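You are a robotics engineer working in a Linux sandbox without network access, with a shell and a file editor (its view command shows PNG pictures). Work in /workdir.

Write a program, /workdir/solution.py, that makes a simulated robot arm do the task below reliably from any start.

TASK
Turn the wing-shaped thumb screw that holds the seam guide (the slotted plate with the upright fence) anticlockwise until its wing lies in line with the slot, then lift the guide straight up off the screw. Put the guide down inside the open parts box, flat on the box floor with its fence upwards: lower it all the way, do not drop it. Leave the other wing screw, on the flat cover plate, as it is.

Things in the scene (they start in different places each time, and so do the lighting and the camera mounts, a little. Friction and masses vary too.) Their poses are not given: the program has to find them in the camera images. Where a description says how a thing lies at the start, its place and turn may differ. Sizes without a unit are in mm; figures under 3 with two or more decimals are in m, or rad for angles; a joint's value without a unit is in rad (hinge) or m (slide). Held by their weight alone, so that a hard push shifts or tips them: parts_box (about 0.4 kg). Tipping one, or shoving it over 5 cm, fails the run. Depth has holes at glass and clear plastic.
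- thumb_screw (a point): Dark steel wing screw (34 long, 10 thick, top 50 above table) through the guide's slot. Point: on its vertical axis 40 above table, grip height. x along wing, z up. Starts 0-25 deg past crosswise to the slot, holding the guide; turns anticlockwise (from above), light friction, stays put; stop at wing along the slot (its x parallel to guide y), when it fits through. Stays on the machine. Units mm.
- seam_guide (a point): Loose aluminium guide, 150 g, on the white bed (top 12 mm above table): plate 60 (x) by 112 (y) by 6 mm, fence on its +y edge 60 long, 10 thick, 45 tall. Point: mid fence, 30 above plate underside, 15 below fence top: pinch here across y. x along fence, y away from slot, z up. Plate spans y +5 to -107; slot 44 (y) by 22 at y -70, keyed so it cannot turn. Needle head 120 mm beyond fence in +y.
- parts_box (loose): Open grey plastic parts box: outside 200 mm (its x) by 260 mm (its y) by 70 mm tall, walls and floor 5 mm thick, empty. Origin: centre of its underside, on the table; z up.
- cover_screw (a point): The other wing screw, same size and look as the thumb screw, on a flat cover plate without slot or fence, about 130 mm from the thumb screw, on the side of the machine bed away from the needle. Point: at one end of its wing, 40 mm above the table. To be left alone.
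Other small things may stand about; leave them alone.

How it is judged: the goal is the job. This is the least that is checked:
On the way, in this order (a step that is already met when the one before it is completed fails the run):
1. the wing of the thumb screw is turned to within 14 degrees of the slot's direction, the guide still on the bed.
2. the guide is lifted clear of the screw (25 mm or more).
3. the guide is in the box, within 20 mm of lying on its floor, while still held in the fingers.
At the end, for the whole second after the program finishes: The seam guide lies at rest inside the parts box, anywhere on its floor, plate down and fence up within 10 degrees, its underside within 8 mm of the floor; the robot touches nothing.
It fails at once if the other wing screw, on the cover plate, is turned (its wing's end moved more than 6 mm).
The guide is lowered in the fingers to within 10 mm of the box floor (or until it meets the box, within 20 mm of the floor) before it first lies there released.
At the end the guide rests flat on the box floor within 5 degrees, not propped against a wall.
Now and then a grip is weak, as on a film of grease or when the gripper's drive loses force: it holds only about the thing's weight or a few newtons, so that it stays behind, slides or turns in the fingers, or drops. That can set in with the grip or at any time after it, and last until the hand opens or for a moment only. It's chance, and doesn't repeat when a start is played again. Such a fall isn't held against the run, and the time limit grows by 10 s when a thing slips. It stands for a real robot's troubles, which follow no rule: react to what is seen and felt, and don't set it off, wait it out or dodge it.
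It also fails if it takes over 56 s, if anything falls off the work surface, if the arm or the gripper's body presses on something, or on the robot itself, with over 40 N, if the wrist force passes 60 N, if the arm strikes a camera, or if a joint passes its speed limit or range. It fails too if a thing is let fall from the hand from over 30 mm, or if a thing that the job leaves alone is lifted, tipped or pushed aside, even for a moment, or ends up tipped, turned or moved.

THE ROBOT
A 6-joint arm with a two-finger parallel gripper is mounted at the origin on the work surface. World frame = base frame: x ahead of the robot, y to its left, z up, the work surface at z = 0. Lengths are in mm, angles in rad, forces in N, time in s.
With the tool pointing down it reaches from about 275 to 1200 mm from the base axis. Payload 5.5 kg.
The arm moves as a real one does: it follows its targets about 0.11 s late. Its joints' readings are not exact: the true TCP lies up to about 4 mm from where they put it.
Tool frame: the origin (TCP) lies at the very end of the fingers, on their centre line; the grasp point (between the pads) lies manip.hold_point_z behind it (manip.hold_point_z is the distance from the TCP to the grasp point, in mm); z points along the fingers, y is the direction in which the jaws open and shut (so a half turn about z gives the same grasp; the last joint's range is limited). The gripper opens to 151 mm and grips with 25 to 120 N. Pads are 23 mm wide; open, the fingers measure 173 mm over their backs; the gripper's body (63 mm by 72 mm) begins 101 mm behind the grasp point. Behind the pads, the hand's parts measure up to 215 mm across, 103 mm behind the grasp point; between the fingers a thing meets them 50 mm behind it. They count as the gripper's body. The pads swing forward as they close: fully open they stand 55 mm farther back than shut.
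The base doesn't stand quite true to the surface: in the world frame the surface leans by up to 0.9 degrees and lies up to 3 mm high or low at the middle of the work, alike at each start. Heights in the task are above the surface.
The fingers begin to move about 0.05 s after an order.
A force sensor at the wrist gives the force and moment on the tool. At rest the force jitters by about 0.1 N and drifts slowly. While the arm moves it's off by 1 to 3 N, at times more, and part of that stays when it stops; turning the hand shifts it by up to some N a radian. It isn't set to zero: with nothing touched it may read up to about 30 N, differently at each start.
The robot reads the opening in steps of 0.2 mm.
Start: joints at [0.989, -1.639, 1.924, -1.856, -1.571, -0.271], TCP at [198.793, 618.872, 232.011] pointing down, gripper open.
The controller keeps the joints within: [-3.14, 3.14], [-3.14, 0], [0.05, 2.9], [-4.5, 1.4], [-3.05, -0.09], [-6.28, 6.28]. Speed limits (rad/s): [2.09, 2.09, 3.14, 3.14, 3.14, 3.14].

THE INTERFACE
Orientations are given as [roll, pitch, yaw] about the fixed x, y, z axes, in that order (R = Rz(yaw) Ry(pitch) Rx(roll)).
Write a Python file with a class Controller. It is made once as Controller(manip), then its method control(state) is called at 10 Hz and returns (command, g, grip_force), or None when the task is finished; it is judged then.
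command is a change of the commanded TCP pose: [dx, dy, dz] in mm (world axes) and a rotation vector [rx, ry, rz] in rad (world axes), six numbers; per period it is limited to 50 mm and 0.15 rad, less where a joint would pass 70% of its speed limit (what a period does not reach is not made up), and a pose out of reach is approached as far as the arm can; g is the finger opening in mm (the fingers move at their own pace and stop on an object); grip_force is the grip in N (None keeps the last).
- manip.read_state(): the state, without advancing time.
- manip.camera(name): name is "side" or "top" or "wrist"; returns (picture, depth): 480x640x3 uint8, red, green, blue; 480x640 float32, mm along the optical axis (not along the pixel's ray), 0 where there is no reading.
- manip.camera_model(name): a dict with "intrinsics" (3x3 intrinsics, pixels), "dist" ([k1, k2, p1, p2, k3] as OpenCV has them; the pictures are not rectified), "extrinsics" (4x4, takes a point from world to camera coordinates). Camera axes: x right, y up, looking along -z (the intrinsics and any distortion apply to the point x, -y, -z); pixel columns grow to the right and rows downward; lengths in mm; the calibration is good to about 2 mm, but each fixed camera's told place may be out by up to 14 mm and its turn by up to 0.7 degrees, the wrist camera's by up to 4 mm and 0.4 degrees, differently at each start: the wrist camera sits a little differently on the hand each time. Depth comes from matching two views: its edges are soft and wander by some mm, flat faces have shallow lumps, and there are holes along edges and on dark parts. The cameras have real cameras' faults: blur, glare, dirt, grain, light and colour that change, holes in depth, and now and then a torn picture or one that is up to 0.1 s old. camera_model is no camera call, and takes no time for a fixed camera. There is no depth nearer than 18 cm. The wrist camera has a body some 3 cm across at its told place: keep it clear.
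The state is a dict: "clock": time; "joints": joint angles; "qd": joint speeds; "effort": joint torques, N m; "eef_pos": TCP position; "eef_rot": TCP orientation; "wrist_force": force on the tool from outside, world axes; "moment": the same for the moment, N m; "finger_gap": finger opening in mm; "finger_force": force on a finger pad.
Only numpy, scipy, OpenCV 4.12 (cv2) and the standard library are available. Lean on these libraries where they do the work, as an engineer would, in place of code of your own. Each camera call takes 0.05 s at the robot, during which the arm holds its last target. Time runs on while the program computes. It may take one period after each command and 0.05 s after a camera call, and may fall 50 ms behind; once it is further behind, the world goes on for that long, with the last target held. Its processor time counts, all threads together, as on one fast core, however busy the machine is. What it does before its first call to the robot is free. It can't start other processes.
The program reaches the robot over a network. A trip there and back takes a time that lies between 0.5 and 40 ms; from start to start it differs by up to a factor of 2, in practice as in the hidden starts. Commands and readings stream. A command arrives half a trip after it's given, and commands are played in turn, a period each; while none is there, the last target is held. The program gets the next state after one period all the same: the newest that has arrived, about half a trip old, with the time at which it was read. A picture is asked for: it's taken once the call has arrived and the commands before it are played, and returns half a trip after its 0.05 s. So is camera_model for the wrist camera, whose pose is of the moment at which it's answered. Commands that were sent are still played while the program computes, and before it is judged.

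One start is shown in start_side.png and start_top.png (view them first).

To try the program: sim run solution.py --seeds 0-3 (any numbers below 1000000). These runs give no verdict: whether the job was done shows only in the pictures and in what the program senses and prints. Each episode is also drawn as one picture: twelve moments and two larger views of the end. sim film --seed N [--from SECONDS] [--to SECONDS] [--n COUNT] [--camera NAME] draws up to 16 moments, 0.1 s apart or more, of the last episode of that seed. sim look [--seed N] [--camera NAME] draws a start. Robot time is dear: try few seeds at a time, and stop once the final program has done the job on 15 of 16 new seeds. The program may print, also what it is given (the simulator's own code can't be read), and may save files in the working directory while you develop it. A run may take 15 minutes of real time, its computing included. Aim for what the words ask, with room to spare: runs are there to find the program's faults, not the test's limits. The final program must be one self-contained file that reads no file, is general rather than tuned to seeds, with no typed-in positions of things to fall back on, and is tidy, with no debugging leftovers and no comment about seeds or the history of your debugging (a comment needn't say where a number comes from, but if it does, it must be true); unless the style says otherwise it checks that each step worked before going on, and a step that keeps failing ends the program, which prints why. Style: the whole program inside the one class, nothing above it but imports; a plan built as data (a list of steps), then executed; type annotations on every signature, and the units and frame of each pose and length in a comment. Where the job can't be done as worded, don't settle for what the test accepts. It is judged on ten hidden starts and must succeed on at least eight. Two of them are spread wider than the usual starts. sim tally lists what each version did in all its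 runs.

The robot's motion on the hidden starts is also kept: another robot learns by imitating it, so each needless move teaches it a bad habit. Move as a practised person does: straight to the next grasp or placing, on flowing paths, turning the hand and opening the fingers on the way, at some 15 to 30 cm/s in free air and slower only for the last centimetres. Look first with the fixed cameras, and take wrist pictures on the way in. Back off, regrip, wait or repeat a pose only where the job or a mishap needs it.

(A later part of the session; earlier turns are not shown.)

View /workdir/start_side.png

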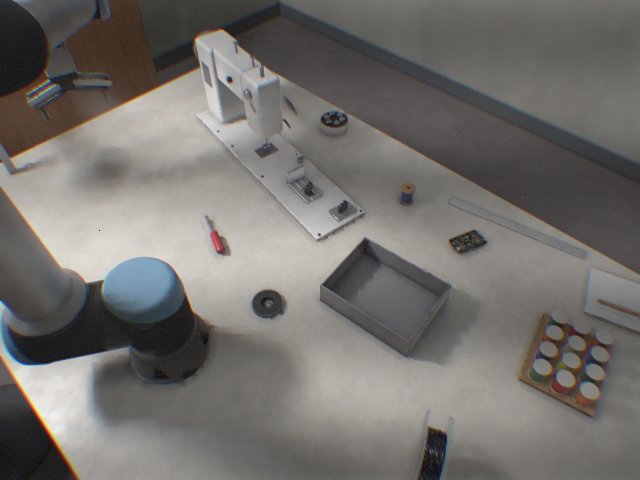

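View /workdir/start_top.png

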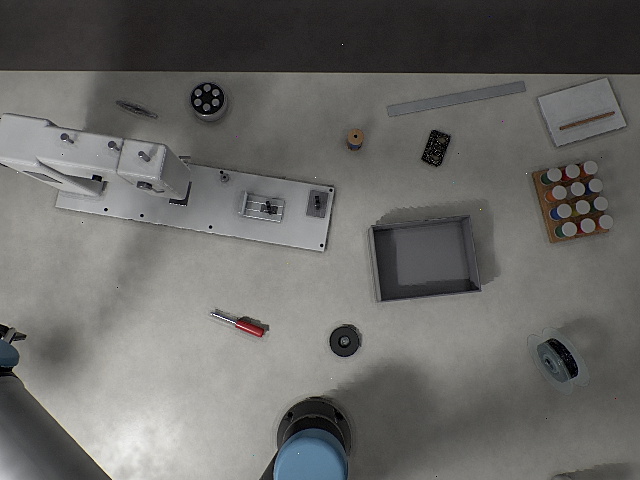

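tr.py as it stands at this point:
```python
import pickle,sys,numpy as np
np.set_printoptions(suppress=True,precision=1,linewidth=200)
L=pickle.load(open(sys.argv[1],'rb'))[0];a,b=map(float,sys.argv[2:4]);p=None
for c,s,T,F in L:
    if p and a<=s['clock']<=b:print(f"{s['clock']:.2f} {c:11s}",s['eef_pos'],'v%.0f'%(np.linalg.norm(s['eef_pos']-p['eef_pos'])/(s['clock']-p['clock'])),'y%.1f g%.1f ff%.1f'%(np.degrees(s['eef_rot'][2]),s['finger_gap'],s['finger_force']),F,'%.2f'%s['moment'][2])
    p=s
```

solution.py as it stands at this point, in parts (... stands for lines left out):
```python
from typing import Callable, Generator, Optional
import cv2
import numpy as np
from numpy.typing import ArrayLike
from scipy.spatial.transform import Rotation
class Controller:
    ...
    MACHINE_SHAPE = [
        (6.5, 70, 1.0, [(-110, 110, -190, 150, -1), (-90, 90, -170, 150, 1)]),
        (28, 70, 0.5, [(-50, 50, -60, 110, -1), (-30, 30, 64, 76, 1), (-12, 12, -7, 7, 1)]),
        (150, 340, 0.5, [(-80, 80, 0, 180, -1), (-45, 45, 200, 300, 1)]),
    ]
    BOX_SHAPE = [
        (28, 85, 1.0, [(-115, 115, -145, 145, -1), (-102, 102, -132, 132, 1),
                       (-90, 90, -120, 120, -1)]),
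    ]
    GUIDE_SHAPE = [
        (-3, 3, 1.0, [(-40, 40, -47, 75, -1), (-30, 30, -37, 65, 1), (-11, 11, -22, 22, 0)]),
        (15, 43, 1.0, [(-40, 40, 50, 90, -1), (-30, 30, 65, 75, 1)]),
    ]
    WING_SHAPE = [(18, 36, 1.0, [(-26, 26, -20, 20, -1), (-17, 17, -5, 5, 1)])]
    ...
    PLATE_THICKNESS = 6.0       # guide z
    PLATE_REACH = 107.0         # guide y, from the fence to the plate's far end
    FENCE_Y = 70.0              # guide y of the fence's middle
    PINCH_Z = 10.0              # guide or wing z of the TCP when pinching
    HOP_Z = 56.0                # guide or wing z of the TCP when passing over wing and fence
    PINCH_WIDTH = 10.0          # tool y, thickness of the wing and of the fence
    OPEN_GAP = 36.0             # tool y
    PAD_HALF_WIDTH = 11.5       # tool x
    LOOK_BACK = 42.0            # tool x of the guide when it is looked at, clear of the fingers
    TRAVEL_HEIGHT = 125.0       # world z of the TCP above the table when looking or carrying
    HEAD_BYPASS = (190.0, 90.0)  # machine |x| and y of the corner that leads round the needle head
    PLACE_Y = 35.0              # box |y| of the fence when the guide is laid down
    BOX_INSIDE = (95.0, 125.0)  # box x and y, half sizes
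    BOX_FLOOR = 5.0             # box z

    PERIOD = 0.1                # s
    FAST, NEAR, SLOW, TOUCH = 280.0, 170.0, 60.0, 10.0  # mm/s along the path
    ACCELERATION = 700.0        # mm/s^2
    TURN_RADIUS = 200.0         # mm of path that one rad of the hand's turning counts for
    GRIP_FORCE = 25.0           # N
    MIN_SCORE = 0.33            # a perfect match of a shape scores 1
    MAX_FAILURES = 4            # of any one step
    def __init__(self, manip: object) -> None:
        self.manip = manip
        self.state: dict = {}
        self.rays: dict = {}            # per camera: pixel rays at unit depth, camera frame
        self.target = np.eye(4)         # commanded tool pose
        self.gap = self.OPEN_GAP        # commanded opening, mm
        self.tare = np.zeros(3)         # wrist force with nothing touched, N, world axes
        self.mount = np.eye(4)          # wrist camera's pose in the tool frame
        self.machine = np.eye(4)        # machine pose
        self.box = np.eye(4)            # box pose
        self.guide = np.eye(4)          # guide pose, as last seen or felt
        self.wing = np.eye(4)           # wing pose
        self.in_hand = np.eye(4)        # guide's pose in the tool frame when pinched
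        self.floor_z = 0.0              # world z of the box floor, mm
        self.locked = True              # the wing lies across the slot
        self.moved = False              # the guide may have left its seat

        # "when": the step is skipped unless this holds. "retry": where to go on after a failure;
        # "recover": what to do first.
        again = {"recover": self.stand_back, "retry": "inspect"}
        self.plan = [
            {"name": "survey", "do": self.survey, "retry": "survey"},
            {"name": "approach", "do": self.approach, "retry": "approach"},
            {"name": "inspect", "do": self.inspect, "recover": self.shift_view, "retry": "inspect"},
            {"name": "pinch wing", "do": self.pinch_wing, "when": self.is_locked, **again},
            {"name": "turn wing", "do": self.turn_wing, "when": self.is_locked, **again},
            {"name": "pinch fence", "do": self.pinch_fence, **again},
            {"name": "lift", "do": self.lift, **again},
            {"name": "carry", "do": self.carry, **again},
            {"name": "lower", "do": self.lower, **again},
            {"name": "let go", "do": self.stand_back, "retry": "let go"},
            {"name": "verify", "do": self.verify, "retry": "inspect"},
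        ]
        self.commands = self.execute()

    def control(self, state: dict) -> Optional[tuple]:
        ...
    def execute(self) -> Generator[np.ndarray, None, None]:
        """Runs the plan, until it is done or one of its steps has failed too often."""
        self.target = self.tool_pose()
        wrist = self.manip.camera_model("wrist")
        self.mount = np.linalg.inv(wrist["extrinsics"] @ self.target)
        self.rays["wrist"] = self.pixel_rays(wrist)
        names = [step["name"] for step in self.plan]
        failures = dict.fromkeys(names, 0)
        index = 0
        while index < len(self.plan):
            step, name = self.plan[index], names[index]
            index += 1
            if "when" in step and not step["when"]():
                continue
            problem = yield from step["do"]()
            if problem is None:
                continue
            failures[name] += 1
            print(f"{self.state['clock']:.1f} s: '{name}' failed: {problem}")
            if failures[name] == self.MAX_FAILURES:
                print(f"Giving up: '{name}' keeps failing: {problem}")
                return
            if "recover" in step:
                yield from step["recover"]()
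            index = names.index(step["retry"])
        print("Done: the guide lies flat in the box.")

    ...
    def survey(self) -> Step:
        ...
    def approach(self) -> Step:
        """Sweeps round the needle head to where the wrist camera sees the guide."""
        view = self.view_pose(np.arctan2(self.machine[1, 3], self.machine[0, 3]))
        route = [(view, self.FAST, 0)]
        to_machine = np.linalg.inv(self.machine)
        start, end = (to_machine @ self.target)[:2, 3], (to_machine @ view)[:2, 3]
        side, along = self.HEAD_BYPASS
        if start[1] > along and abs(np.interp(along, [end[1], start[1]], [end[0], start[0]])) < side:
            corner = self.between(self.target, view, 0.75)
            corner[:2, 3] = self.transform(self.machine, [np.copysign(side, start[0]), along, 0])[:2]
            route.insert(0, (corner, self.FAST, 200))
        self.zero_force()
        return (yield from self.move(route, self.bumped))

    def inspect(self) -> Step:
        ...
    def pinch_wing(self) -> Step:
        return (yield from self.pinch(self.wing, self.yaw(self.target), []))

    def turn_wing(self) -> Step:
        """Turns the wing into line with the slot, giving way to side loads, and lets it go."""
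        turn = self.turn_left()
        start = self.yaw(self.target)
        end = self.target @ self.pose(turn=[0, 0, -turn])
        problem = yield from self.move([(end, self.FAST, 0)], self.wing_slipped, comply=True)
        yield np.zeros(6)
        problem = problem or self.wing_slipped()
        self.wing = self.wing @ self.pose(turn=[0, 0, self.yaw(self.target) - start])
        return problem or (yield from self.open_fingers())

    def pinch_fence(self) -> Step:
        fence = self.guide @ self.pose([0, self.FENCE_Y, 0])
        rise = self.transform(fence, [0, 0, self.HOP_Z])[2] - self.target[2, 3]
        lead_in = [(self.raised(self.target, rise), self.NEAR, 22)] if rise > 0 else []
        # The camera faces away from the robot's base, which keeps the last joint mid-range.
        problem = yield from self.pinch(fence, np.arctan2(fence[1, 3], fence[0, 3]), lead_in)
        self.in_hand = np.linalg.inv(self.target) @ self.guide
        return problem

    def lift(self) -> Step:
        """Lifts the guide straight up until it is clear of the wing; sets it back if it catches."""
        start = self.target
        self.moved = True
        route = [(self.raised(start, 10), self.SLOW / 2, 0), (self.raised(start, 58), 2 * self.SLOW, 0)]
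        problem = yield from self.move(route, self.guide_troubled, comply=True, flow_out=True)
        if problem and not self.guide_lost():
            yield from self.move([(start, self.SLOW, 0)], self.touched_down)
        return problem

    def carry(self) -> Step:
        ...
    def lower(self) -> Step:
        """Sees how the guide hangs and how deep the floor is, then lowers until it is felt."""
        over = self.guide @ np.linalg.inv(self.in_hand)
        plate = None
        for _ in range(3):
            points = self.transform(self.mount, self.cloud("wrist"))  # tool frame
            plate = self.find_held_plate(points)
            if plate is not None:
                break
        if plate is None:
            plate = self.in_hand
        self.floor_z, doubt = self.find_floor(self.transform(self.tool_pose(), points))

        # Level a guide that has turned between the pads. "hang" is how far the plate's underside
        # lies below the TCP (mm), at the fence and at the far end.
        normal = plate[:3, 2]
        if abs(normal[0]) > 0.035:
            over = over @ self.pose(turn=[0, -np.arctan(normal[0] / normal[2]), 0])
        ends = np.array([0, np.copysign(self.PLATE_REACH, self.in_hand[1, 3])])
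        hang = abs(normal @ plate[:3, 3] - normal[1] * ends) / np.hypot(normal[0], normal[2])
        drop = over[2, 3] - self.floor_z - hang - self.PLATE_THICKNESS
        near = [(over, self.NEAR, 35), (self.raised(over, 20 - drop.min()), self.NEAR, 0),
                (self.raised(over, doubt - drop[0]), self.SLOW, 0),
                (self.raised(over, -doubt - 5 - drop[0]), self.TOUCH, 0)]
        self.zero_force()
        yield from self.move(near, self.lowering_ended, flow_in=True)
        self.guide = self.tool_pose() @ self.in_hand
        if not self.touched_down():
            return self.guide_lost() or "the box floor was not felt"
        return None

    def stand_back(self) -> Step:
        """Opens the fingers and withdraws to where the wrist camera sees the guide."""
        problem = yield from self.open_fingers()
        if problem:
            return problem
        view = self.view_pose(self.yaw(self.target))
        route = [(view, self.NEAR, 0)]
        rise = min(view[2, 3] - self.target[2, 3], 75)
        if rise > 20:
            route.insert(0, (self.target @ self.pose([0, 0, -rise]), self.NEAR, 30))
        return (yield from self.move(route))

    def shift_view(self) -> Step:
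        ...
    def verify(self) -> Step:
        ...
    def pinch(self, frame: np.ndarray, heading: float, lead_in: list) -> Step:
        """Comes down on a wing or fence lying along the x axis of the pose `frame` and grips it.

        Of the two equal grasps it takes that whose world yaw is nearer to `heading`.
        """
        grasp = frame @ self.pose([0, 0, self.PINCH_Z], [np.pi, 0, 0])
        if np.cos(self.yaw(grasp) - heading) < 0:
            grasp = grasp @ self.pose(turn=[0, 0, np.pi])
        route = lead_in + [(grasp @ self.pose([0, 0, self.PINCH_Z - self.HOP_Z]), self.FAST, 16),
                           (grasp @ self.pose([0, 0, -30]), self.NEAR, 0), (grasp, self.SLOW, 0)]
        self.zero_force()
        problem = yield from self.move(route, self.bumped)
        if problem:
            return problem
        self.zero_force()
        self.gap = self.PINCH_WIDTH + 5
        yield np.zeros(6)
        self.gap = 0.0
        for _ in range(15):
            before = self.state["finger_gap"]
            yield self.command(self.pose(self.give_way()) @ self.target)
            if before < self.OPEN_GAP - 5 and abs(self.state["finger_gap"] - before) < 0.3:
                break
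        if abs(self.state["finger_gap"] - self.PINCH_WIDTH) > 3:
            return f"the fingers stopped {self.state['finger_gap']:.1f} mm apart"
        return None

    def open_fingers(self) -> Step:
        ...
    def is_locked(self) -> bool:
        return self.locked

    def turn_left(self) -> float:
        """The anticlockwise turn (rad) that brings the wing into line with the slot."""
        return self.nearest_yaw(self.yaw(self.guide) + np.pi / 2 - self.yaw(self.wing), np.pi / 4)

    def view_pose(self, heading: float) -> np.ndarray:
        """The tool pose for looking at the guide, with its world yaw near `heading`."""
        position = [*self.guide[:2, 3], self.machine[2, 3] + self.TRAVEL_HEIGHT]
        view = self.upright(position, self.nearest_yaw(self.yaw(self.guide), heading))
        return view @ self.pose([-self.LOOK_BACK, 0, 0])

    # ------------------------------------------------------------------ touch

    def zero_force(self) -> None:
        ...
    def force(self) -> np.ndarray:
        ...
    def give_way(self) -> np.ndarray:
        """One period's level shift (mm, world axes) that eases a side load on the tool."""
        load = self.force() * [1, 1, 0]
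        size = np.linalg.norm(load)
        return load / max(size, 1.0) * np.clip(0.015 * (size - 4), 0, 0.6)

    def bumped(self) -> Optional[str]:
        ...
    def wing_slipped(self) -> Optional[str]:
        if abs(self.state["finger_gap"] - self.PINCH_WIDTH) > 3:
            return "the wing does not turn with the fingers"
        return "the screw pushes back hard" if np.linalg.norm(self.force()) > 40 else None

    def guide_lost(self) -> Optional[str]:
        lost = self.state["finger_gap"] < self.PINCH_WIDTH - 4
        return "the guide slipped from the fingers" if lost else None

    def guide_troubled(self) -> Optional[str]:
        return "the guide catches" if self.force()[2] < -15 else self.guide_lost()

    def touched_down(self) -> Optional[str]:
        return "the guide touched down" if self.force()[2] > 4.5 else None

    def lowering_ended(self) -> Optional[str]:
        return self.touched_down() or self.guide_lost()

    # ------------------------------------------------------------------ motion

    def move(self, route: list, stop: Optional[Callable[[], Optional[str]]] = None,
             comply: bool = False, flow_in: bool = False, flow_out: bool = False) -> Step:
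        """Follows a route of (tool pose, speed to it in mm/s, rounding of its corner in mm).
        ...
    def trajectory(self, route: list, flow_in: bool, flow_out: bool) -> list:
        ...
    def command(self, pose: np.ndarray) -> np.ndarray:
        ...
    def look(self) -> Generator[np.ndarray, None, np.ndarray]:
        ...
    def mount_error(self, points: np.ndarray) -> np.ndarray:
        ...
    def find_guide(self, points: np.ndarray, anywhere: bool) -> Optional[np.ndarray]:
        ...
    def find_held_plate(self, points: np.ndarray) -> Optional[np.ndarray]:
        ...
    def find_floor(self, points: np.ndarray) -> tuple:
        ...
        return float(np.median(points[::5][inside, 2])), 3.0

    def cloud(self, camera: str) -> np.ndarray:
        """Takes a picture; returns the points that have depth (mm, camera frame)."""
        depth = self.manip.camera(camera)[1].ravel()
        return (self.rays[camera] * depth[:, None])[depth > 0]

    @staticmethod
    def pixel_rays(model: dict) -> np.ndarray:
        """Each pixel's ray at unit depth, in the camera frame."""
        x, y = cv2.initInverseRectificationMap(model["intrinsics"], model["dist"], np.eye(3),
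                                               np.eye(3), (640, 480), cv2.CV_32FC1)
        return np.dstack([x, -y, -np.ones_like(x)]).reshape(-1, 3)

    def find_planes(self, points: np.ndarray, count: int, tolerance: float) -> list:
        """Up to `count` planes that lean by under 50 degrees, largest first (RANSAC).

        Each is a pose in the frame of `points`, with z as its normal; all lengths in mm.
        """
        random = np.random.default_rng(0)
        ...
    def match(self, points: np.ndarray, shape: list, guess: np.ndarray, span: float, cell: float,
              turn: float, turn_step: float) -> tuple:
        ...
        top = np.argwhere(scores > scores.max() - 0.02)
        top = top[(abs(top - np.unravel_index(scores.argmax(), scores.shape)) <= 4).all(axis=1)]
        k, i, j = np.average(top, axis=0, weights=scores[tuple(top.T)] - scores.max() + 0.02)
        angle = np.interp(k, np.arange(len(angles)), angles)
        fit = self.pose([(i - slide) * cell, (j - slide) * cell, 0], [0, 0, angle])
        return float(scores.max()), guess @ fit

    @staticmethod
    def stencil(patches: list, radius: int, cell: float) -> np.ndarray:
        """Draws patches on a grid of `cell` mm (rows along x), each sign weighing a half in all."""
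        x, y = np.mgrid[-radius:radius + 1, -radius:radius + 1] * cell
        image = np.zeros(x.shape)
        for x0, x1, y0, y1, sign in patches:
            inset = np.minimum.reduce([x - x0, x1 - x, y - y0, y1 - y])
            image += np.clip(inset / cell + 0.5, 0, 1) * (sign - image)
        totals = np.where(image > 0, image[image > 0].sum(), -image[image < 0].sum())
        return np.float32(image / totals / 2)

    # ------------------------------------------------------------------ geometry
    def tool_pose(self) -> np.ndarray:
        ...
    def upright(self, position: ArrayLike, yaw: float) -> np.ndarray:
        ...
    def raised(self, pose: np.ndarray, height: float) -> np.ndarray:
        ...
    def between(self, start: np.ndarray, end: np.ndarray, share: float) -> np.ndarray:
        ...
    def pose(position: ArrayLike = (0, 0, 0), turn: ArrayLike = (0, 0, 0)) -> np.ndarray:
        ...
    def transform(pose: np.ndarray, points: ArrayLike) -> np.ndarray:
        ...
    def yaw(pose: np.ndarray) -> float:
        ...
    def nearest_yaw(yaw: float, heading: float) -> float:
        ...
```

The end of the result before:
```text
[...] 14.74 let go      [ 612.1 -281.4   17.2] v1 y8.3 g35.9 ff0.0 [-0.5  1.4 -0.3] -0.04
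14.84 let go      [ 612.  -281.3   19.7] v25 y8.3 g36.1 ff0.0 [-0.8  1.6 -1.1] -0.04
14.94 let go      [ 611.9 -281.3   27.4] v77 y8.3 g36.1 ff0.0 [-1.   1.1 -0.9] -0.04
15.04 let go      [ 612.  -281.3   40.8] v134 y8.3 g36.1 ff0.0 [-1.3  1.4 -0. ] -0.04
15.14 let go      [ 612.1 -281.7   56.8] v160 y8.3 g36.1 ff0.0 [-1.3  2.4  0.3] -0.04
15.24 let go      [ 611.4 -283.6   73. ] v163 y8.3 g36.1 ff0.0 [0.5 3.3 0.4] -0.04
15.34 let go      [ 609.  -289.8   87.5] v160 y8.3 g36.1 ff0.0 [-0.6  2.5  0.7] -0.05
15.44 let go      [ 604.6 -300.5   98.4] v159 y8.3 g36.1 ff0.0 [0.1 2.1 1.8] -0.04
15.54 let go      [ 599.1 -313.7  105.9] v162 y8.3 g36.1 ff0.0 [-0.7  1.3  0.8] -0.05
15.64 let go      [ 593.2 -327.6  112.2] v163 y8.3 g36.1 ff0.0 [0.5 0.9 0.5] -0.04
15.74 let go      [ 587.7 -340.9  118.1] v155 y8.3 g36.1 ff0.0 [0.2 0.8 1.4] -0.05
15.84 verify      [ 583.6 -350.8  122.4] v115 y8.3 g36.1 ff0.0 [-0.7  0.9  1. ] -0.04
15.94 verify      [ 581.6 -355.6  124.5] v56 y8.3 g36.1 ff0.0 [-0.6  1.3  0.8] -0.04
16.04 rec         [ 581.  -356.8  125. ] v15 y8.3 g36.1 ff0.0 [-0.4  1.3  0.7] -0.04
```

```bash
cd /workdir; cat > ed.py <<'E'
def edit(*pairs):
    s=open('solution.py').read()
    for a,b in zip(pairs[::2],pairs[1::2]):
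        assert s.count(a)==1,(s.count(a),a)
        s=s.replace(a,b)
    open('solution.py','w').write(s);open('dbg.py','w').write(s+open('dbg_tail.py').read())
E
python3 - <<'E'
from ed import edit
edit('''        # "when": the step is skipped unless this holds. "retry": where to go on after a failure;
        # "recover": what to do first.
''','''        # "when": the step is skipped unless this holds. After a failure, "recover" is done and the
        # plan goes on at "retry"; or, with the guide still in the fingers, at "retry held".
''',
'''self.lower, **again}''','''self.lower, "retry held": "carry", **again}''',
'''            if "recover" in step:
''','''            if "retry held" in step and not self.guide_lost():
                index = names.index(step["retry held"])
                continue
            if "recover" in step:
''',
'''view = self.view_pose(np.arctan2(self.machine[1, 3], self.machine[0, 3]))''','''view = self.view_pose(self.machine, self.bearing(self.machine))''',
'''self.pinch(self.wing, self.yaw(self.target), [])''','''self.pinch(self.wing, self.yaw(self.target) + np.pi / 4, [])''',
'''        problem = problem or self.wing_slipped()
        self.wing = self.wing @ self.pose(turn=[0, 0, self.yaw(self.target) - start])
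        return problem or (yield from self.open_fingers())
''','''        if problem:
            return problem
        # The wing is parallel to the pads only if they are no farther apart than it is thick.
        if abs(self.state["finger_gap"] - self.PINCH_WIDTH + 1) > 2.5:
            return "the wing does not lie flat between the pads"
        self.locked = False
        return (yield from self.open_fingers())
''',
'''        turn = self.turn_left()
        start = self.yaw(self.target)
        end = self.target @ self.pose(turn=[0, 0, -turn])
''','''        end = self.target @ self.pose(turn=[0, 0, -self.turn_left()])
''',
'''np.arctan2(fence[1, 3], fence[0, 3])''','''self.bearing(fence)''',
'''        if abs(self.state["finger_gap"] - self.PINCH_WIDTH) > 3:
            return "the wing does''','''        if self.state["finger_gap"] > self.PINCH_WIDTH + 8:
            return "the wing does''',
'''self.move([(start, self.SLOW, 0)], self.touched_down)''','''self.move([(start, self.SLOW / 2, 0)], self.pushed_up)''',
'''        near = [(over, self.NEAR, 35), (self.raised(over, 20 - drop.min()), self.NEAR, 0),
                (self.raised(over, doubt - drop[0]), self.SLOW, 0),
                (self.raised(over, -doubt - 5 - drop[0]), self.TOUCH, 0)]
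        self.zero_force()
        yield from self.move(near, self.lowering_ended, flow_in=True)
        self.guide = self.tool_pose() @ self.in_hand
        if not self.touched_down():
            return self.guide_lost() or "the box floor was not felt"
        return None
''','''        hover = self.raised(over, doubt - drop[0])
        route = [(over, self.NEAR, 35), (self.raised(over, 22 - drop.min()), self.NEAR, 0),
                 (hover, self.SLOW, 0)]
        self.zero_force()
        stopped = yield from self.move(route, self.pushed_up, flow_in=True)
        if not stopped:
            # Deep enough for the fingertips to meet the plate, should the fence slide in them.
            deepest = self.raised(hover, -2 * doubt - self.PINCH_Z)
            stopped = yield from self.move([(deepest, self.TOUCH, 0)], self.touched_down)
        self.guide = self.tool_pose() @ self.in_hand
        if not stopped:
            return "the box floor was not felt"
        too_high = self.state["eef_pos"][2] > hover[2, 3] + 25
        return self.guide_lost() or ("the guide met something above the floor" if too_high else None)
''',
'''        view = self.view_pose(self.yaw(self.target))
''','''        heading = self.bearing(self.guide) if self.locked else self.yaw(self.target)
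        view = self.view_pose(self.target, heading)
''',
'''    def view_pose(self, heading: float) -> np.ndarray:
        """The tool pose for looking at the guide, with its world yaw near `heading`."""
        position = [*self.guide[:2, 3], self.machine[2, 3] + self.TRAVEL_HEIGHT]
''','''    def view_pose(self, spot: np.ndarray, heading: float) -> np.ndarray:
        """The tool pose for seeing the guide at the pose `spot`, with a world yaw near `heading`."""
        position = [*spot[:2, 3], self.TRAVEL_HEIGHT]
''',
'''    def touched_down(self) -> Optional[str]:
        return "the guide touched down" if self.force()[2] > 4.5 else None

    def lowering_ended(self) -> Optional[str]:
        return self.touched_down() or self.guide_lost()
''','''    def pushed_up(self) -> Optional[str]:
        return "the guide met something" if self.force()[2] > 12 else self.guide_lost()

    def touched_down(self) -> Optional[str]:
        return "the guide touched down" if self.force()[2] > 5 else self.guide_lost()
''',
'''    @staticmethod
    def nearest_yaw''','''    @staticmethod
    def bearing(pose: np.ndarray) -> float:
        """The direction (rad, world frame) in which a pose lies from the robot's base."""
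        return float(np.arctan2(pose[1, 3], pose[0, 3]))

    @staticmethod
    def nearest_yaw''',
'world z of the TCP above the table when','world z of the TCP when')
E
sim run dbg.py --seeds 1-10 > o1.txt; grep -vE "approach:|carry:|let go:|lift:|drawn" o1.txt | sed -E 's/Fend \[[^]]*\] //; s/\(forces.*limit\)//'
```

```text
seed 1: ran (16.92 s, 0.42 s of it while the program computed)
  peaks : {'wrist_N': 28.25, 'joint_speed': 0.46}
  printed:
      0.0 survey: gap 150.8 Fmax [0 0 0] p [198.8 618.9 232. ] | 0.80 [463.3 144.4   3.5] yaw 9.6 tilt 1.4 | 0.63 [ 441.2 -364.8   -9.1] yaw -2.9 tilt 1.4
      3.1 inspect: gap 36.1 Fmax [1.4 0.7 0.4] p [421.7 137.4 125.1] mount [ 0.6 -3.6] | 0.82 [469.5 120.   20.5] yaw 10.0 tilt 0.8 | 0.89 [470.3 121.1  20.6] yaw 21.0 tilt 0.8
      4.9 pinch wing: gap 8.6 Fmax [5.  4.6 9.7] p [470.5 120.6  30.8]
      6.6 turn wing: gap 28.0 Fmax [15.5 10.5 12.2] p [471.1 120.   30.6]
      9.4 pinch fence: gap 8.6 Fmax [3.6 2.  4.9] p [457.5 188.8  31.8]
     14.1 lower: gap 8.6 Fmax [1.  3.8 2. ] p [ 443.2 -330.2   17.2] plate [ 6.2 63.  10.8  0.4 -0.1] floor [0.3 3. ]
     15.5 verify: gap 36.1 Fmax [0.6 2.2 1.5] p [ 401.2 -327.8  125. ] mount [ 0.5 -3.3] | 0.88 [ 440.5 -400.1    5.4] yaw -2.6 tilt 1.7
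    Done: the guide lies flat in the box.
    data/r_661092469.pkl in box [  1.1 -35.3   5.4]
seed 2: ran (17.38 s, 0.41 s of it while the program computed)
  peaks : {'wrist_N': 24.35, 'joint_speed': 0.45}
  printed:
      0.0 survey: gap 150.8 Fmax [0 0 0] p [198.8 618.9 232. ] | 0.81 [564.3  55.9   6.3] yaw -10.8 tilt 1.0 | 0.62 [ 544.3 -286.5    0.5] yaw -0.3 tilt 1.0
      3.5 inspect: gap 36.1 Fmax [0.9 1.8 0.4] p [522.8  63.9 125. ] mount [-1.9  0.3] | 0.80 [549.3  50.2  16.2] yaw -9.9 tilt 0.5 | 0.87 [549.2  49.3  16.2] yaw -7.3 tilt 0.5
      5.3 pinch wing: gap 8.6 Fmax [ 5.9  1.6 11.4] p [549.2  49.2  26.4]
      7.1 turn wing: gap 25.6 Fmax [5.3 2.8 9.4] p [549.1  49.2  26.2]
      9.9 pinch fence: gap 8.8 Fmax [1.7 1.8 4.8] p [561.6 119.1  27.1]
     14.4 lower: gap 9.1 Fmax [1.4 2.7 3. ] p [ 544.9 -251.8   11.4] plate [ 2.5 65.1  9.5  0.2 -0.1] floor [-1.4  3. ]
     15.9 verify: gap 36.1 Fmax [1.2 1.9 2.5] p [ 502.8 -251.4  125. ] mount [-2.1  0.2] | 0.86 [ 545.6 -322.8    4.1] yaw -0.2 tilt 0.6
    Done: the guide lies flat in the box.
    data/r_956711230.pkl in box [  1.5 -36.4   4.1]
seed 3: ran (17.37 s, 0.4 s of it while the program computed)
  peaks : {'wrist_N': 27.15, 'joint_speed': 0.45}
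  printed:
      0.0 survey: gap 150.8 Fmax [0 0 0] p [198.8 618.9 232. ] | 0.85 [555.6  20.9   9.5] yaw 0.8 tilt 0.4 | 0.58 [ 426.  -428.4    6.9] yaw -1.3 tilt 0.4
      3.6 inspect: gap 36.1 Fmax [0.5 1.5 0.3] p [513.4  20.4 125. ] mount [ 2.1 -0.4] | 0.81 [549.1  25.1  20.6] yaw 1.6 tilt 1.0 | 0.82 [550.1  26.1  20.6] yaw 6.7 tilt 1.0
      5.4 pinch wing: gap 8.4 Fmax [ 6.3  4.8 11.1] p [550.3  25.3  30.9]
      7.2 turn wing: gap 25.1 Fmax [15.2 14.7 17. ] p [550.8  24.2  30.6]
     10.0 pinch fence: gap 8.6 Fmax [0.8 1.8 3.3] p [547.4  94.8  31.9]
     14.5 lower: gap 8.6 Fmax [1.6 2.  2.8] p [ 426.8 -393.4   17.9] plate [ 7.5 64.3 10.7  0.1 -0. ] floor [0.5 3. ]
     15.9 verify: gap 36.1 Fmax [1.2 0.7 3. ] p [ 385.1 -392.7  124.9] mount [ 2.1 -0.4] | 0.87 [ 425.9 -463.1    6.2] yaw -1.0 tilt 1.1
    Done: the guide lies flat in the box.
    data/r_976294249.pkl in box [  0.6 -34.7   6.2]
seed 4: ran (21.52 s, 0.97 s of it while the program computed)
  peaks : {'wrist_N': 27.19, 'joint_speed': 0.44}
  printed:
      0.0 survey: gap 150.8 Fmax [0 0 0] p [198.8 618.9 232. ] | 0.81 [672.4 133.5 -16.2] yaw -10.9 tilt 0.9 | 0.60 [ 510.7 -247.2  -21.5] yaw -2.7 tilt 0.9
      3.6 inspect: gap 36.1 Fmax [2.4 2.1 0.2] p [630.9 141.6 125. ] mount [ 2.4 -0.2] | 0.82 [673.6 125.8  17. ] yaw -9.6 tilt 0.8 | 0.89 [673.9 127.8  17. ] yaw -5.5 tilt 0.8
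      5.4 pinch wing: gap 8.8 Fmax [ 8.2 10.  13.1] p [673.8 126.8  27.3]
      7.2 turn wing: gap 25.6 Fmax [ 7.8 12.9 11.6] p [673.6 125.9  27.1]
     10.0 pinch fence: gap 8.8 Fmax [1.3 2.8 1.8] p [685.5 194.7  28.2]
    10.8 s: 'lift' failed: the guide slipped from the fingers
     12.0 inspect: gap 36.1 Fmax [0.7 0.7 0.2] p [644.1 201.7 125.1] mount [ 2.2 -0.2] | 0.89 [674.7 126.6  17.2] yaw -9.5 tilt 0.9 | 0.87 [674.6 127.1  17.2] yaw -99.3 tilt 0.9
     14.2 pinch fence: gap 8.8 Fmax [2.2 0.8 1.6] p [686.5 195.5  28.4]
     18.7 lower: gap 8.8 Fmax [1.5 3.4 2.2] p [ 512.7 -212.6   15.1] plate [ 7.8 64.9 10.6 -0.  -0.2] floor [-1.7  3. ]
     20.1 verify: gap 36.1 Fmax [0.7 1.7 2.1] p [ 470.8 -210.3  125. ] mount [ 2.1 -0.2] | 0.87 [ 510.  -282.3    3.9] yaw -2.7 tilt 1.0
    Done: the guide lies flat in the box.
    data/r_285582053.pkl in box [  1.  -35.1   3.9]
seed 5: ran (17.47 s, 0.44 s of it while the program computed)
  peaks : {'wrist_N': 23.28, 'joint_speed': 0.45}
  printed:
      0.0 survey: gap 150.8 Fmax [0 0 0] p [198.8 618.9 232. ] | 0.82 [603.6  75.5  -6.2] yaw -6.8 tilt 0.8 | 0.71 [ 554.4 -374.1  -12.9] yaw -0.8 tilt 0.8
      3.5 inspect: gap 36.1 Fmax [2.2 1.5 0.2] p [561.7  80.6 124.9] mount [4.3 0.6] | 0.80 [598.9  68.5  16.7] yaw -4.7 tilt 0.7 | 0.87 [600.6  69.3  16.7] yaw -4.5 tilt 0.7
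      5.3 pinch wing: gap 8.6 Fmax [3.6 2.6 8.7] p [600.6  69.4  26.9]
      7.2 turn wing: gap 26.8 Fmax [5.7 6.7 8.3] p [600.8  69.   26.7]
     10.0 pinch fence: gap 8.8 Fmax [3.1 1.2 2.6] p [604.9 138.1  27.7]
     14.6 lower: gap 8.8 Fmax [0.7 3.7 1.4] p [ 555.2 -339.4   13.7] plate [ 9.1 65.5 10.1  0.2  0.1] floor [-2.8  3. ]
     16.0 verify: gap 36.1 Fmax [1.2 1.8 2.5] p [ 513.1 -338.6  124.9] mount [4.4 0.5] | 0.86 [ 554.7 -410.3    2.6] yaw -1.0 tilt 1.4
    Done: the guide lies flat in the box.
    data/r_603358902.pkl in box [  0.8 -36.2   2.6]
seed 6: ran (17.47 s, 0.42 s of it while the program computed)
  peaks : {'wrist_N': 20.65, 'joint_speed': 0.45}
  printed:
      0.0 survey: gap 150.8 Fmax [0 0 0] p [198.8 618.9 232. ] | 0.82 [611.1  62.9   7.6] yaw -4.1 tilt 0.4 | 0.66 [ 477.5 -396.7    4.7] yaw -11.3 tilt 0.4
      3.7 inspect: gap 36.1 Fmax [2.  2.9 0.7] p [569.  66. 125.] mount [1.5 0.3] | 0.82 [616.5  61.5  22.3] yaw -2.7 tilt 0.9 | 0.88 [613.7  61.6  22.3] yaw 6.5 tilt 0.9
      5.4 pinch wing: gap 8.4 Fmax [5.8 5.9 9.6] p [613.8  60.9  32.6]
      7.2 turn wing: gap 26.5 Fmax [11.2 12.5 10.2] p [614.   60.   32.3]
     10.0 pinch fence: gap 8.6 Fmax [2.5 2.9 3.7] p [620.1 131.3  33.6]
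     14.6 lower: gap 8.6 Fmax [1.1 3.4 2.5] p [ 484.3 -362.3   19.4] plate [ 7.8 63.9 10.7  0.4 -0.2] floor [2.2 3. ]
     16.0 verify: gap 36.1 Fmax [0.4 1.9 3.5] p [ 443.4 -354.2  125. ] mount [1.4 0.6] | 0.86 [ 471.7 -431.     7.6] yaw -11.1 tilt 1.3
    Done: the guide lies flat in the box.
    data/r_979091891.pkl in box [  1.  -34.8   7.6]
seed 7: ran (17.54 s, 0.44 s of it while the program computed)
  peaks : {'wrist_N': 22.62, 'joint_speed': 0.44}
  printed:
      0.0 survey: gap 150.8 Fmax [0 0 0] p [198.8 618.9 232. ] | 0.81 [635.9 233.1   5.5] yaw -7.3 tilt 1.0 | 0.70 [ 502.9 -395.3   -4.2] yaw -5.6 tilt 1.0
      3.2 inspect: gap 36.1 Fmax [0.9 2.1 0.5] p [594.1 238.5 125. ] mount [ 0.6 -1.7] | 0.78 [635.  230.3  19.6] yaw -6.5 tilt 0.7 | 0.87 [635.6 228.2  19.6] yaw 13.1 tilt 0.7
      5.1 pinch wing: gap 8.6 Fmax [4.2 3.3 7. ] p [635.7 227.8  29.8]
      6.7 turn wing: gap 28.2 Fmax [6.1 7.5 7.2] p [635.6 227.5  29.6]
      9.5 pinch fence: gap 8.8 Fmax [0.9 2.2 4. ] p [643.  299.7  30.5]
     14.7 lower: gap 8.8 Fmax [1.7 2.5 2.3] p [ 506.7 -361.    13.7] plate [ 6.5 64.7  9.2 -0.2 -0.1] floor [-2.6  3. ]
     16.1 verify: gap 36.1 Fmax [0.2 1.5 1.9] p [ 464.7 -356.5  125. ] mount [ 0.7 -1.6] | 0.86 [ 500.5 -431.2    2.8] yaw -5.2 tilt 1.0
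    Done: the guide lies flat in the box.
    data/r_447086120.pkl in box [  1.2 -35.9   2.8]
seed 8: ran (17.31 s, 0.42 s of it while the program computed)
  peaks : {'wrist_N': 13.81, 'joint_speed': 0.45}
  printed:
      0.0 survey: gap 150.8 Fmax [0 0 0] p [198.8 618.9 232. ] | 0.85 [485.5 230.5   7.7] yaw 4.9 tilt 0.8 | 0.65 [ 530.3 -410.6   -1.2] yaw -7.6 tilt 0.8
      2.9 inspect: gap 36.1 Fmax [0.9 2.3 0.6] p [443.5 226.9 125. ] mount [ 1.1 -1.3] | 0.81 [484.1 232.2  23.4] yaw 6.1 tilt 0.5 | 0.83 [482.7 233.5  23.4] yaw 17.3 tilt 0.5
      4.7 pinch wing: gap 8.6 Fmax [ 5.6  3.8 10.9] p [482.8 233.2  33.6]
      6.4 turn wing: gap 28.0 Fmax [12.4 10.6 10.2] p [483.2 232.5  33.4]
      9.2 pinch fence: gap 8.6 Fmax [2.7 3.2 3.4] p [477.  301.8  34.2]
     14.5 lower: gap 8.6 Fmax [1.2 3.  2. ] p [ 534.8 -375.8   17.6] plate [ 7.5 62.9 10.4  0.5  0. ] floor [1.5 3. ]
     15.9 verify: gap 36.1 Fmax [0.8 2.2 1.7] p [ 493.5 -370.5  125. ] mount [ 1.1 -1.6] | 0.88 [ 525.8 -446.3    6.9] yaw -7.5 tilt 0.7
    Done: the guide lies flat in the box.
    data/r_522786872.pkl in box [  0.2 -36.    6.9]
seed 9: ran (17.01 s, 0.38 s of it while the program computed)
  peaks : {'wrist_N': 25.73, 'joint_speed': 0.45}
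  printed:
      0.0 survey: gap 150.8 Fmax [0 0 0] p [198.7 618.8 232. ] | 0.71 [587.1 253.6   2.1] yaw 5.5 tilt 0.8 | 0.70 [ 483.6 -284.9   -5.2] yaw -11.3 tilt 0.8
      3.0 inspect: gap 36.1 Fmax [0.5 1.4 0.2] p [545.2 249.7 125. ] mount [2.2 1.2] | 0.81 [572.  246.1  23. ] yaw 5.9 tilt 0.9 | 0.90 [571.1 244.   23. ] yaw 27.6 tilt 0.9
      4.9 pinch wing: gap 8.6 Fmax [3.9 5.5 8.8] p [571.5 243.7  33.3]
      6.5 turn wing: gap 26.8 Fmax [3.8 5.6 8.4] p [571.2 243.7  33.1]
      9.3 pinch fence: gap 8.6 Fmax [1.6 1.6 4.1] p [565.2 315.8  33.9]
     14.1 lower: gap 8.6 Fmax [1.3 2.4 4.1] p [ 490.8 -250.8   18.5] plate [ 8.1 64.3 10.7  1.1 -0.3] floor [1.9 3. ]
     15.5 verify: gap 36.1 Fmax [0.7 0.5 1.9] p [ 449.6 -242.4  125. ] mount [1.6 1.6] | 0.87 [ 478.2 -319.7    7.5] yaw -10.9 tilt 0.8
    Done: the guide lies flat in the box.
    data/r_587847960.pkl in box [  1.5 -35.2   7.5]
seed 10: ran (17.04 s, 0.42 s of it while the program computed)
  peaks : {'wrist_N': 18.36, 'joint_speed': 0.45}
  printed:
      0.0 survey: gap 150.8 Fmax [0 0 0] p [198.8 618.9 232. ] | 0.84 [592.2 100.6   2. ] yaw -10.2 tilt 1.3 | 0.62 [ 480.7 -344.2   -8.2] yaw 1.3 tilt 1.3
      3.4 inspect: gap 36.1 Fmax [2.1 0.7 0.5] p [550.7 108.2 125. ] mount [-0.6 -2.9] | 0.82 [590.1  94.1  17.4] yaw -7.5 tilt 0.9 | 0.81 [590.   96.9  17.5] yaw 10.8 tilt 0.9
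      5.3 pinch wing: gap 8.6 Fmax [ 6.1 11.4 10.4] p [590.2  95.7  27.9]
      6.9 turn wing: gap 26.8 Fmax [ 5.8 11.9 10. ] p [589.8  95.2  27.5]
      9.7 pinch fence: gap 8.8 Fmax [1.5 1.6 4.1] p [599.5 163.3  28.8]
     14.2 lower: gap 8.8 Fmax [1.8 3.2 1.7] p [ 480.  -309.2   14.9] plate [ 5.1 62.9 10.8  0.3 -0.2] floor [-2.6  3. ]
     15.6 verify: gap 36.1 Fmax [0.1 1.6 2.8] p [ 438.2 -310.2  125. ] mount [-1.  -3.1] | 0.86 [ 483.4 -378.9    3.1] yaw 1.8 tilt 1.0
    Done: the guide lies flat in the box.
    data/r_708025031.pkl in box [  1.9 -34.8   3.1]
10 run
```

```bash
cd /workdir; python3 tr.py data/r_285582053.pkl 9.8 11.2; python3 - <<'E'
from ed import edit
edit('0.015 * (size - 4)','0.025 * (size - 3.5)')
E
cat > flt.sh <<'E'
# usage: flt.sh seeds condition
cat dbg.py - > f.py <<X
    k=0
    def fault(s,r):
        p=s.state['eef_pos'];b=s.transform(np.linalg.inv(s.box),p);m=s.transform(np.linalg.inv(s.machine),p)
        if s.k==0 and ($2): s.k=1;print('FAULT',s.state['clock'],m,b)
        if 0<s.k<4: s.k+=1;return r[0],13,25
        return r
X
sim run f.py --seeds $1 | awk '/^seed|peaks/{print;p=0;next}/FAULT/{p=1}p' | sed -E 's/Fend \[[^]]*\] //; s/\(forces.*limit\)//'
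E
bash flt.sh 11 "s.cur=='lift' and p[2]>52"; bash flt.sh 12 "s.cur=='carry' and p[2]>92"; bash flt.sh 13 "s.cur=='carry' and m[1]<40";  bash flt.sh 14 "s.cur=='carry' and b[1]<250"
```

```text
9.87 pinch fence [685.6 194.7  28.3] v4 y-9.6 g8.8 ff26.1 [ 0.4  0.  -0.7] -0.03
9.97 lift        [685.5 194.7  28.2] v2 y-9.6 g8.8 ff26.6 [0.1 0.1 2.4] -0.04
10.07 lift        [685.5 194.7  28.2] v1 y-9.6 g8.8 ff26.1 [ 0.2  0.2 -1. ] -0.03
10.17 lift        [685.2 194.7  29.3] v11 y-9.6 g9.8 ff7.0 [ 0.2  0.2 -0.8] -0.05
10.27 lift        [685.2 194.7  31.6] v23 y-9.6 g9.8 ff6.4 [-0.   0.4 -1. ] -0.04
10.37 lift        [685.2 194.7  34.2] v26 y-9.6 g9.8 ff5.9 [ 0.   0.3 -1. ] -0.04
10.47 lift        [685.2 194.7  37. ] v29 y-9.6 g9.8 ff5.4 [ 0.1  0.1 -1.1] -0.04
10.57 lift        [685.1 194.6  41.6] v45 y-9.6 g9.6 ff6.2 [ 0.5  0.2 -1.9] -0.04
10.67 lift        [685.1 194.7  49.8] v82 y-9.6 g9.3 ff6.7 [-0.1  0.  -0.9] -0.03
10.77 rec         [685.2 194.7  60.1] v103 y-9.6 g6.0 ff0.0 [ 0.3 -0.3 -0.7] -0.03
10.87 rec         [685.5 194.7  70.5] v104 y-9.6 g1.4 ff0.0 [-0.3  0.6  1.7] -0.04
10.97 rec         [685.8 194.7  74.9] v44 y-9.6 g17.0 ff0.0 [0.6 0.4 0.7] -0.04
11.07 rec         [685.4 194.7  75.4] v6 y-9.6 g33.0 ff0.0 [ 0.3  0.6 -0.3] -0.04
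11.17 rec         [685.2 194.7  77.3] v19 y-9.6 g36.1 ff0.0 [ 0.1  0.2 -1.1] -0.04
seed 11: ran (21.74 s, 0.89 s of it while the program computed)
  peaks : {'wrist_N': 12.97, 'joint_speed': 0.45}
    FAULT 10.1417 [12.9 69.6 52.4] [120.9 690.6  52.4]
     10.3 lift: gap 12.9 Fmax [1.  1.2 3.6] p [575.4 319.9  73.5]
     10.6 carry: gap 0.2 Fmax [1.6 1.6 0.8] p [574.6 311.8 111.4]
    10.6 s: 'carry' failed: the guide slipped from the fingers
     11.5 inspect: gap 36.1 Fmax [0.9 1.  0.7] p [531.4 301.3 125. ] mount [-1.3  0.2] | 0.84 [560.3 243.9  20.4] yaw -8.7 tilt 0.5 | 0.89 [563.1 248.4  20.4] yaw -98.5 tilt 0.5
     13.7 pinch fence: gap 8.8 Fmax [1.6 9.2 2.8] p [571.3 313.9  31.4]
     14.6 lift: gap 8.8 Fmax [1.5 8.9 3.3] p [570.8 313.5  73.6]
     17.2 carry: gap 8.8 Fmax [1.6 3.1 2.2] p [ 506.2 -282.9  124.9]
     18.9 lower: gap 8.8 Fmax [1.3 3.7 2.3] p [ 499.5 -342.6   14.7] plate [ 4.5 64.2 10.5 -0.6 -0.2] floor [-1.2  3. ]
     20.1 let go: gap 36.1 Fmax [2.1 3.1 8.4] p [ 464.1 -345.3  119.7]
     20.3 verify: gap 36.1 Fmax [1.2 1.7 2.7] p [ 458.  -345.7  124.9] mount [-1.6  0.6] | 0.87 [ 504.9 -414.4    3.8] yaw 4.0 tilt 0.6
    Done: the guide lies flat in the box.
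    data/r_406795187.pkl in box [  0.4 -37.    3.8]
seed 11 drawn, picture: /workdir/pics/film_26_11.png
seed 12: ran (22.14 s, 0.81 s of it while the program computed)
  peaks : {'wrist_N': 16.44, 'joint_speed': 0.45}
    FAULT 10.7 [ -2.5  55.1 100.4] [-118.   539.9  100.4]
     11.2 carry: gap 0.0 Fmax [1.  2.  2.2] p [604.  163.5 125.1]
    11.2 s: 'carry' failed: the guide slipped from the fingers
     12.1 inspect: gap 36.1 Fmax [0.4 1.1 0.2] p [564.3 133.8 125. ] mount [ 3.1 -1.4] | 0.82 [651.2 183.5  21.6] yaw 23.4 tilt 1.1
     14.6 pinch fence: gap 8.6 Fmax [1.5 1.8 4.5] p [623.8 247.6  33.1]
     15.5 lift: gap 8.6 Fmax [1.2 0.8 3.4] p [623.5 247.6  76.4]
     17.7 carry: gap 8.6 Fmax [2.1 1.6 2.3] p [ 627.8 -215.   124.8]
     19.3 lower: gap 8.6 Fmax [0.7 3.5 2. ] p [ 628.4 -272.1   18.6] plate [ 8.2 64.5 10.2  0.4 -0. ] floor [1.3 3. ]
     20.5 let go: gap 36.1 Fmax [ 2.   3.9 13. ] p [ 592.7 -265.8  120.6]
     20.7 verify: gap 36.1 Fmax [0.6 2.5 2.3] p [ 587.1 -264.8  125. ] mount [ 3.3 -1.2] | 0.86 [ 616.5 -341.1    6.9] yaw -9.9 tilt 1.0
    Done: the guide lies flat in the box.
    data/r_411625077.pkl in box [  0.4 -35.2   6.9]
seed 12 drawn, picture: /workdir/pics/film_27_12.png
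seed 13: stopped at 15.46 s: the force at the wrist passed 60 N (15.46 s, 0.68 s of it while the program computed)
  peaks : {'wrist_N': 60.17, 'joint_speed': 0.44}
    FAULT 10.5917 [-11.8  36.4 121.6] [-47.1 666.2 121.6]
     11.1 carry: gap 0.0 Fmax [1.2 1.5 1.7] p [574.2 240.  125.1]
    11.1 s: 'carry' failed: the guide slipped from the fingers
     12.0 inspect: gap 36.1 Fmax [0.5 0.8 0.8] p [528.9 209.1 125.1] mount [1.9 1.5] | 0.40 [651.1 318.3  15.6] yaw 92.6 tilt 0.5
     15.1 pinch fence: gap 10.3 Fmax [8.9 1.8 2. ] p [582.5 315.2  26.2]
seed 13 drawn, picture: /workdir/pics/film_28_13.png
seed 14: ran (29.79 s, 2.89 s of it while the program computed)
  peaks : {'wrist_N': 68.33, 'joint_speed': 0.45}
    FAULT 12.2417 [ -71.9 -216.   124.8] [ 35.1 224.1 124.8]
     12.7 carry: gap 0.0 Fmax [1.1 2.2 1.6] p [ 585.4 -270.7  125. ]
    12.7 s: 'carry' failed: the guide slipped from the fingers
     13.6 inspect: gap 36.1 Fmax [0.6 1.2 1. ] p [ 540.8 -296.9  125. ] mount [ 0.3 -0.1] | 0.38 [ 601.5 -277.8    1. ] yaw -87.8 tilt 2.8
     16.9 pinch fence: gap 4.1 Fmax [2.1 1.6 2.6] p [ 671.6 -275.7   11.1]
    16.9 s: 'pinch fence' failed: the fingers stopped 4.1 mm apart
     18.4 inspect: gap 36.1 Fmax [0.4 1.7 0.7] p [ 669.9 -233.8  125. ] mount [0.3 0. ] | 0.32 [ 638.  -300.9    0.8] yaw 2.4 tilt 1.7
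    18.4 s: 'inspect' failed: the wrist camera does not show the guide
     19.6 inspect: gap 36.1 Fmax [0.4 0.9 1.3] p [ 669.  -208.9  149.9] mount [ 0.1 -0. ] | 0.35 [ 638.2 -304.6    1.7] yaw 3.5 tilt 0.6
     22.8 pinch fence: gap 4.1 Fmax [2.2 0.9 1.3] p [ 634.1 -235.2   12.7]
    22.8 s: 'pinch fence' failed: the fingers stopped 4.1 mm apart
     24.1 inspect: gap 36.1 Fmax [1.4 0.4 0.7] p [ 592.2 -237.6  124.9] mount [ 0.4 -0.1] | 0.33 [ 639.3 -294.3    2.8] yaw 0.8 tilt 1.4
     26.5 pinch fence: gap 4.1 Fmax [3.  1.4 7.1] p [ 638.9 -224.7   13.7]
    26.5 s: 'pinch fence' failed: the fingers stopped 4.1 mm apart
     27.9 inspect: gap 36.1 Fmax [1.1 0.3 2.3] p [ 596.9 -225.1  125. ] mount [ 0.1 -0.2] | 0.40 [ 705.  -139.    -2.3] yaw 9.3 tilt 1.7
     29.8 pinch fence: gap 36.1 Fmax [1.8 2.3 0.9] p [693.9 -72.3  44.9]
    29.8 s: 'pinch fence' failed: the hand met an obstacle
    Giving up: 'pinch fence' keeps failing: the hand met an obstacle
    data/r_98040655.pkl in box [138.9 215.9  -2.3]
seed 14 drawn, picture: /workdir/pics/film_29_14.png
```

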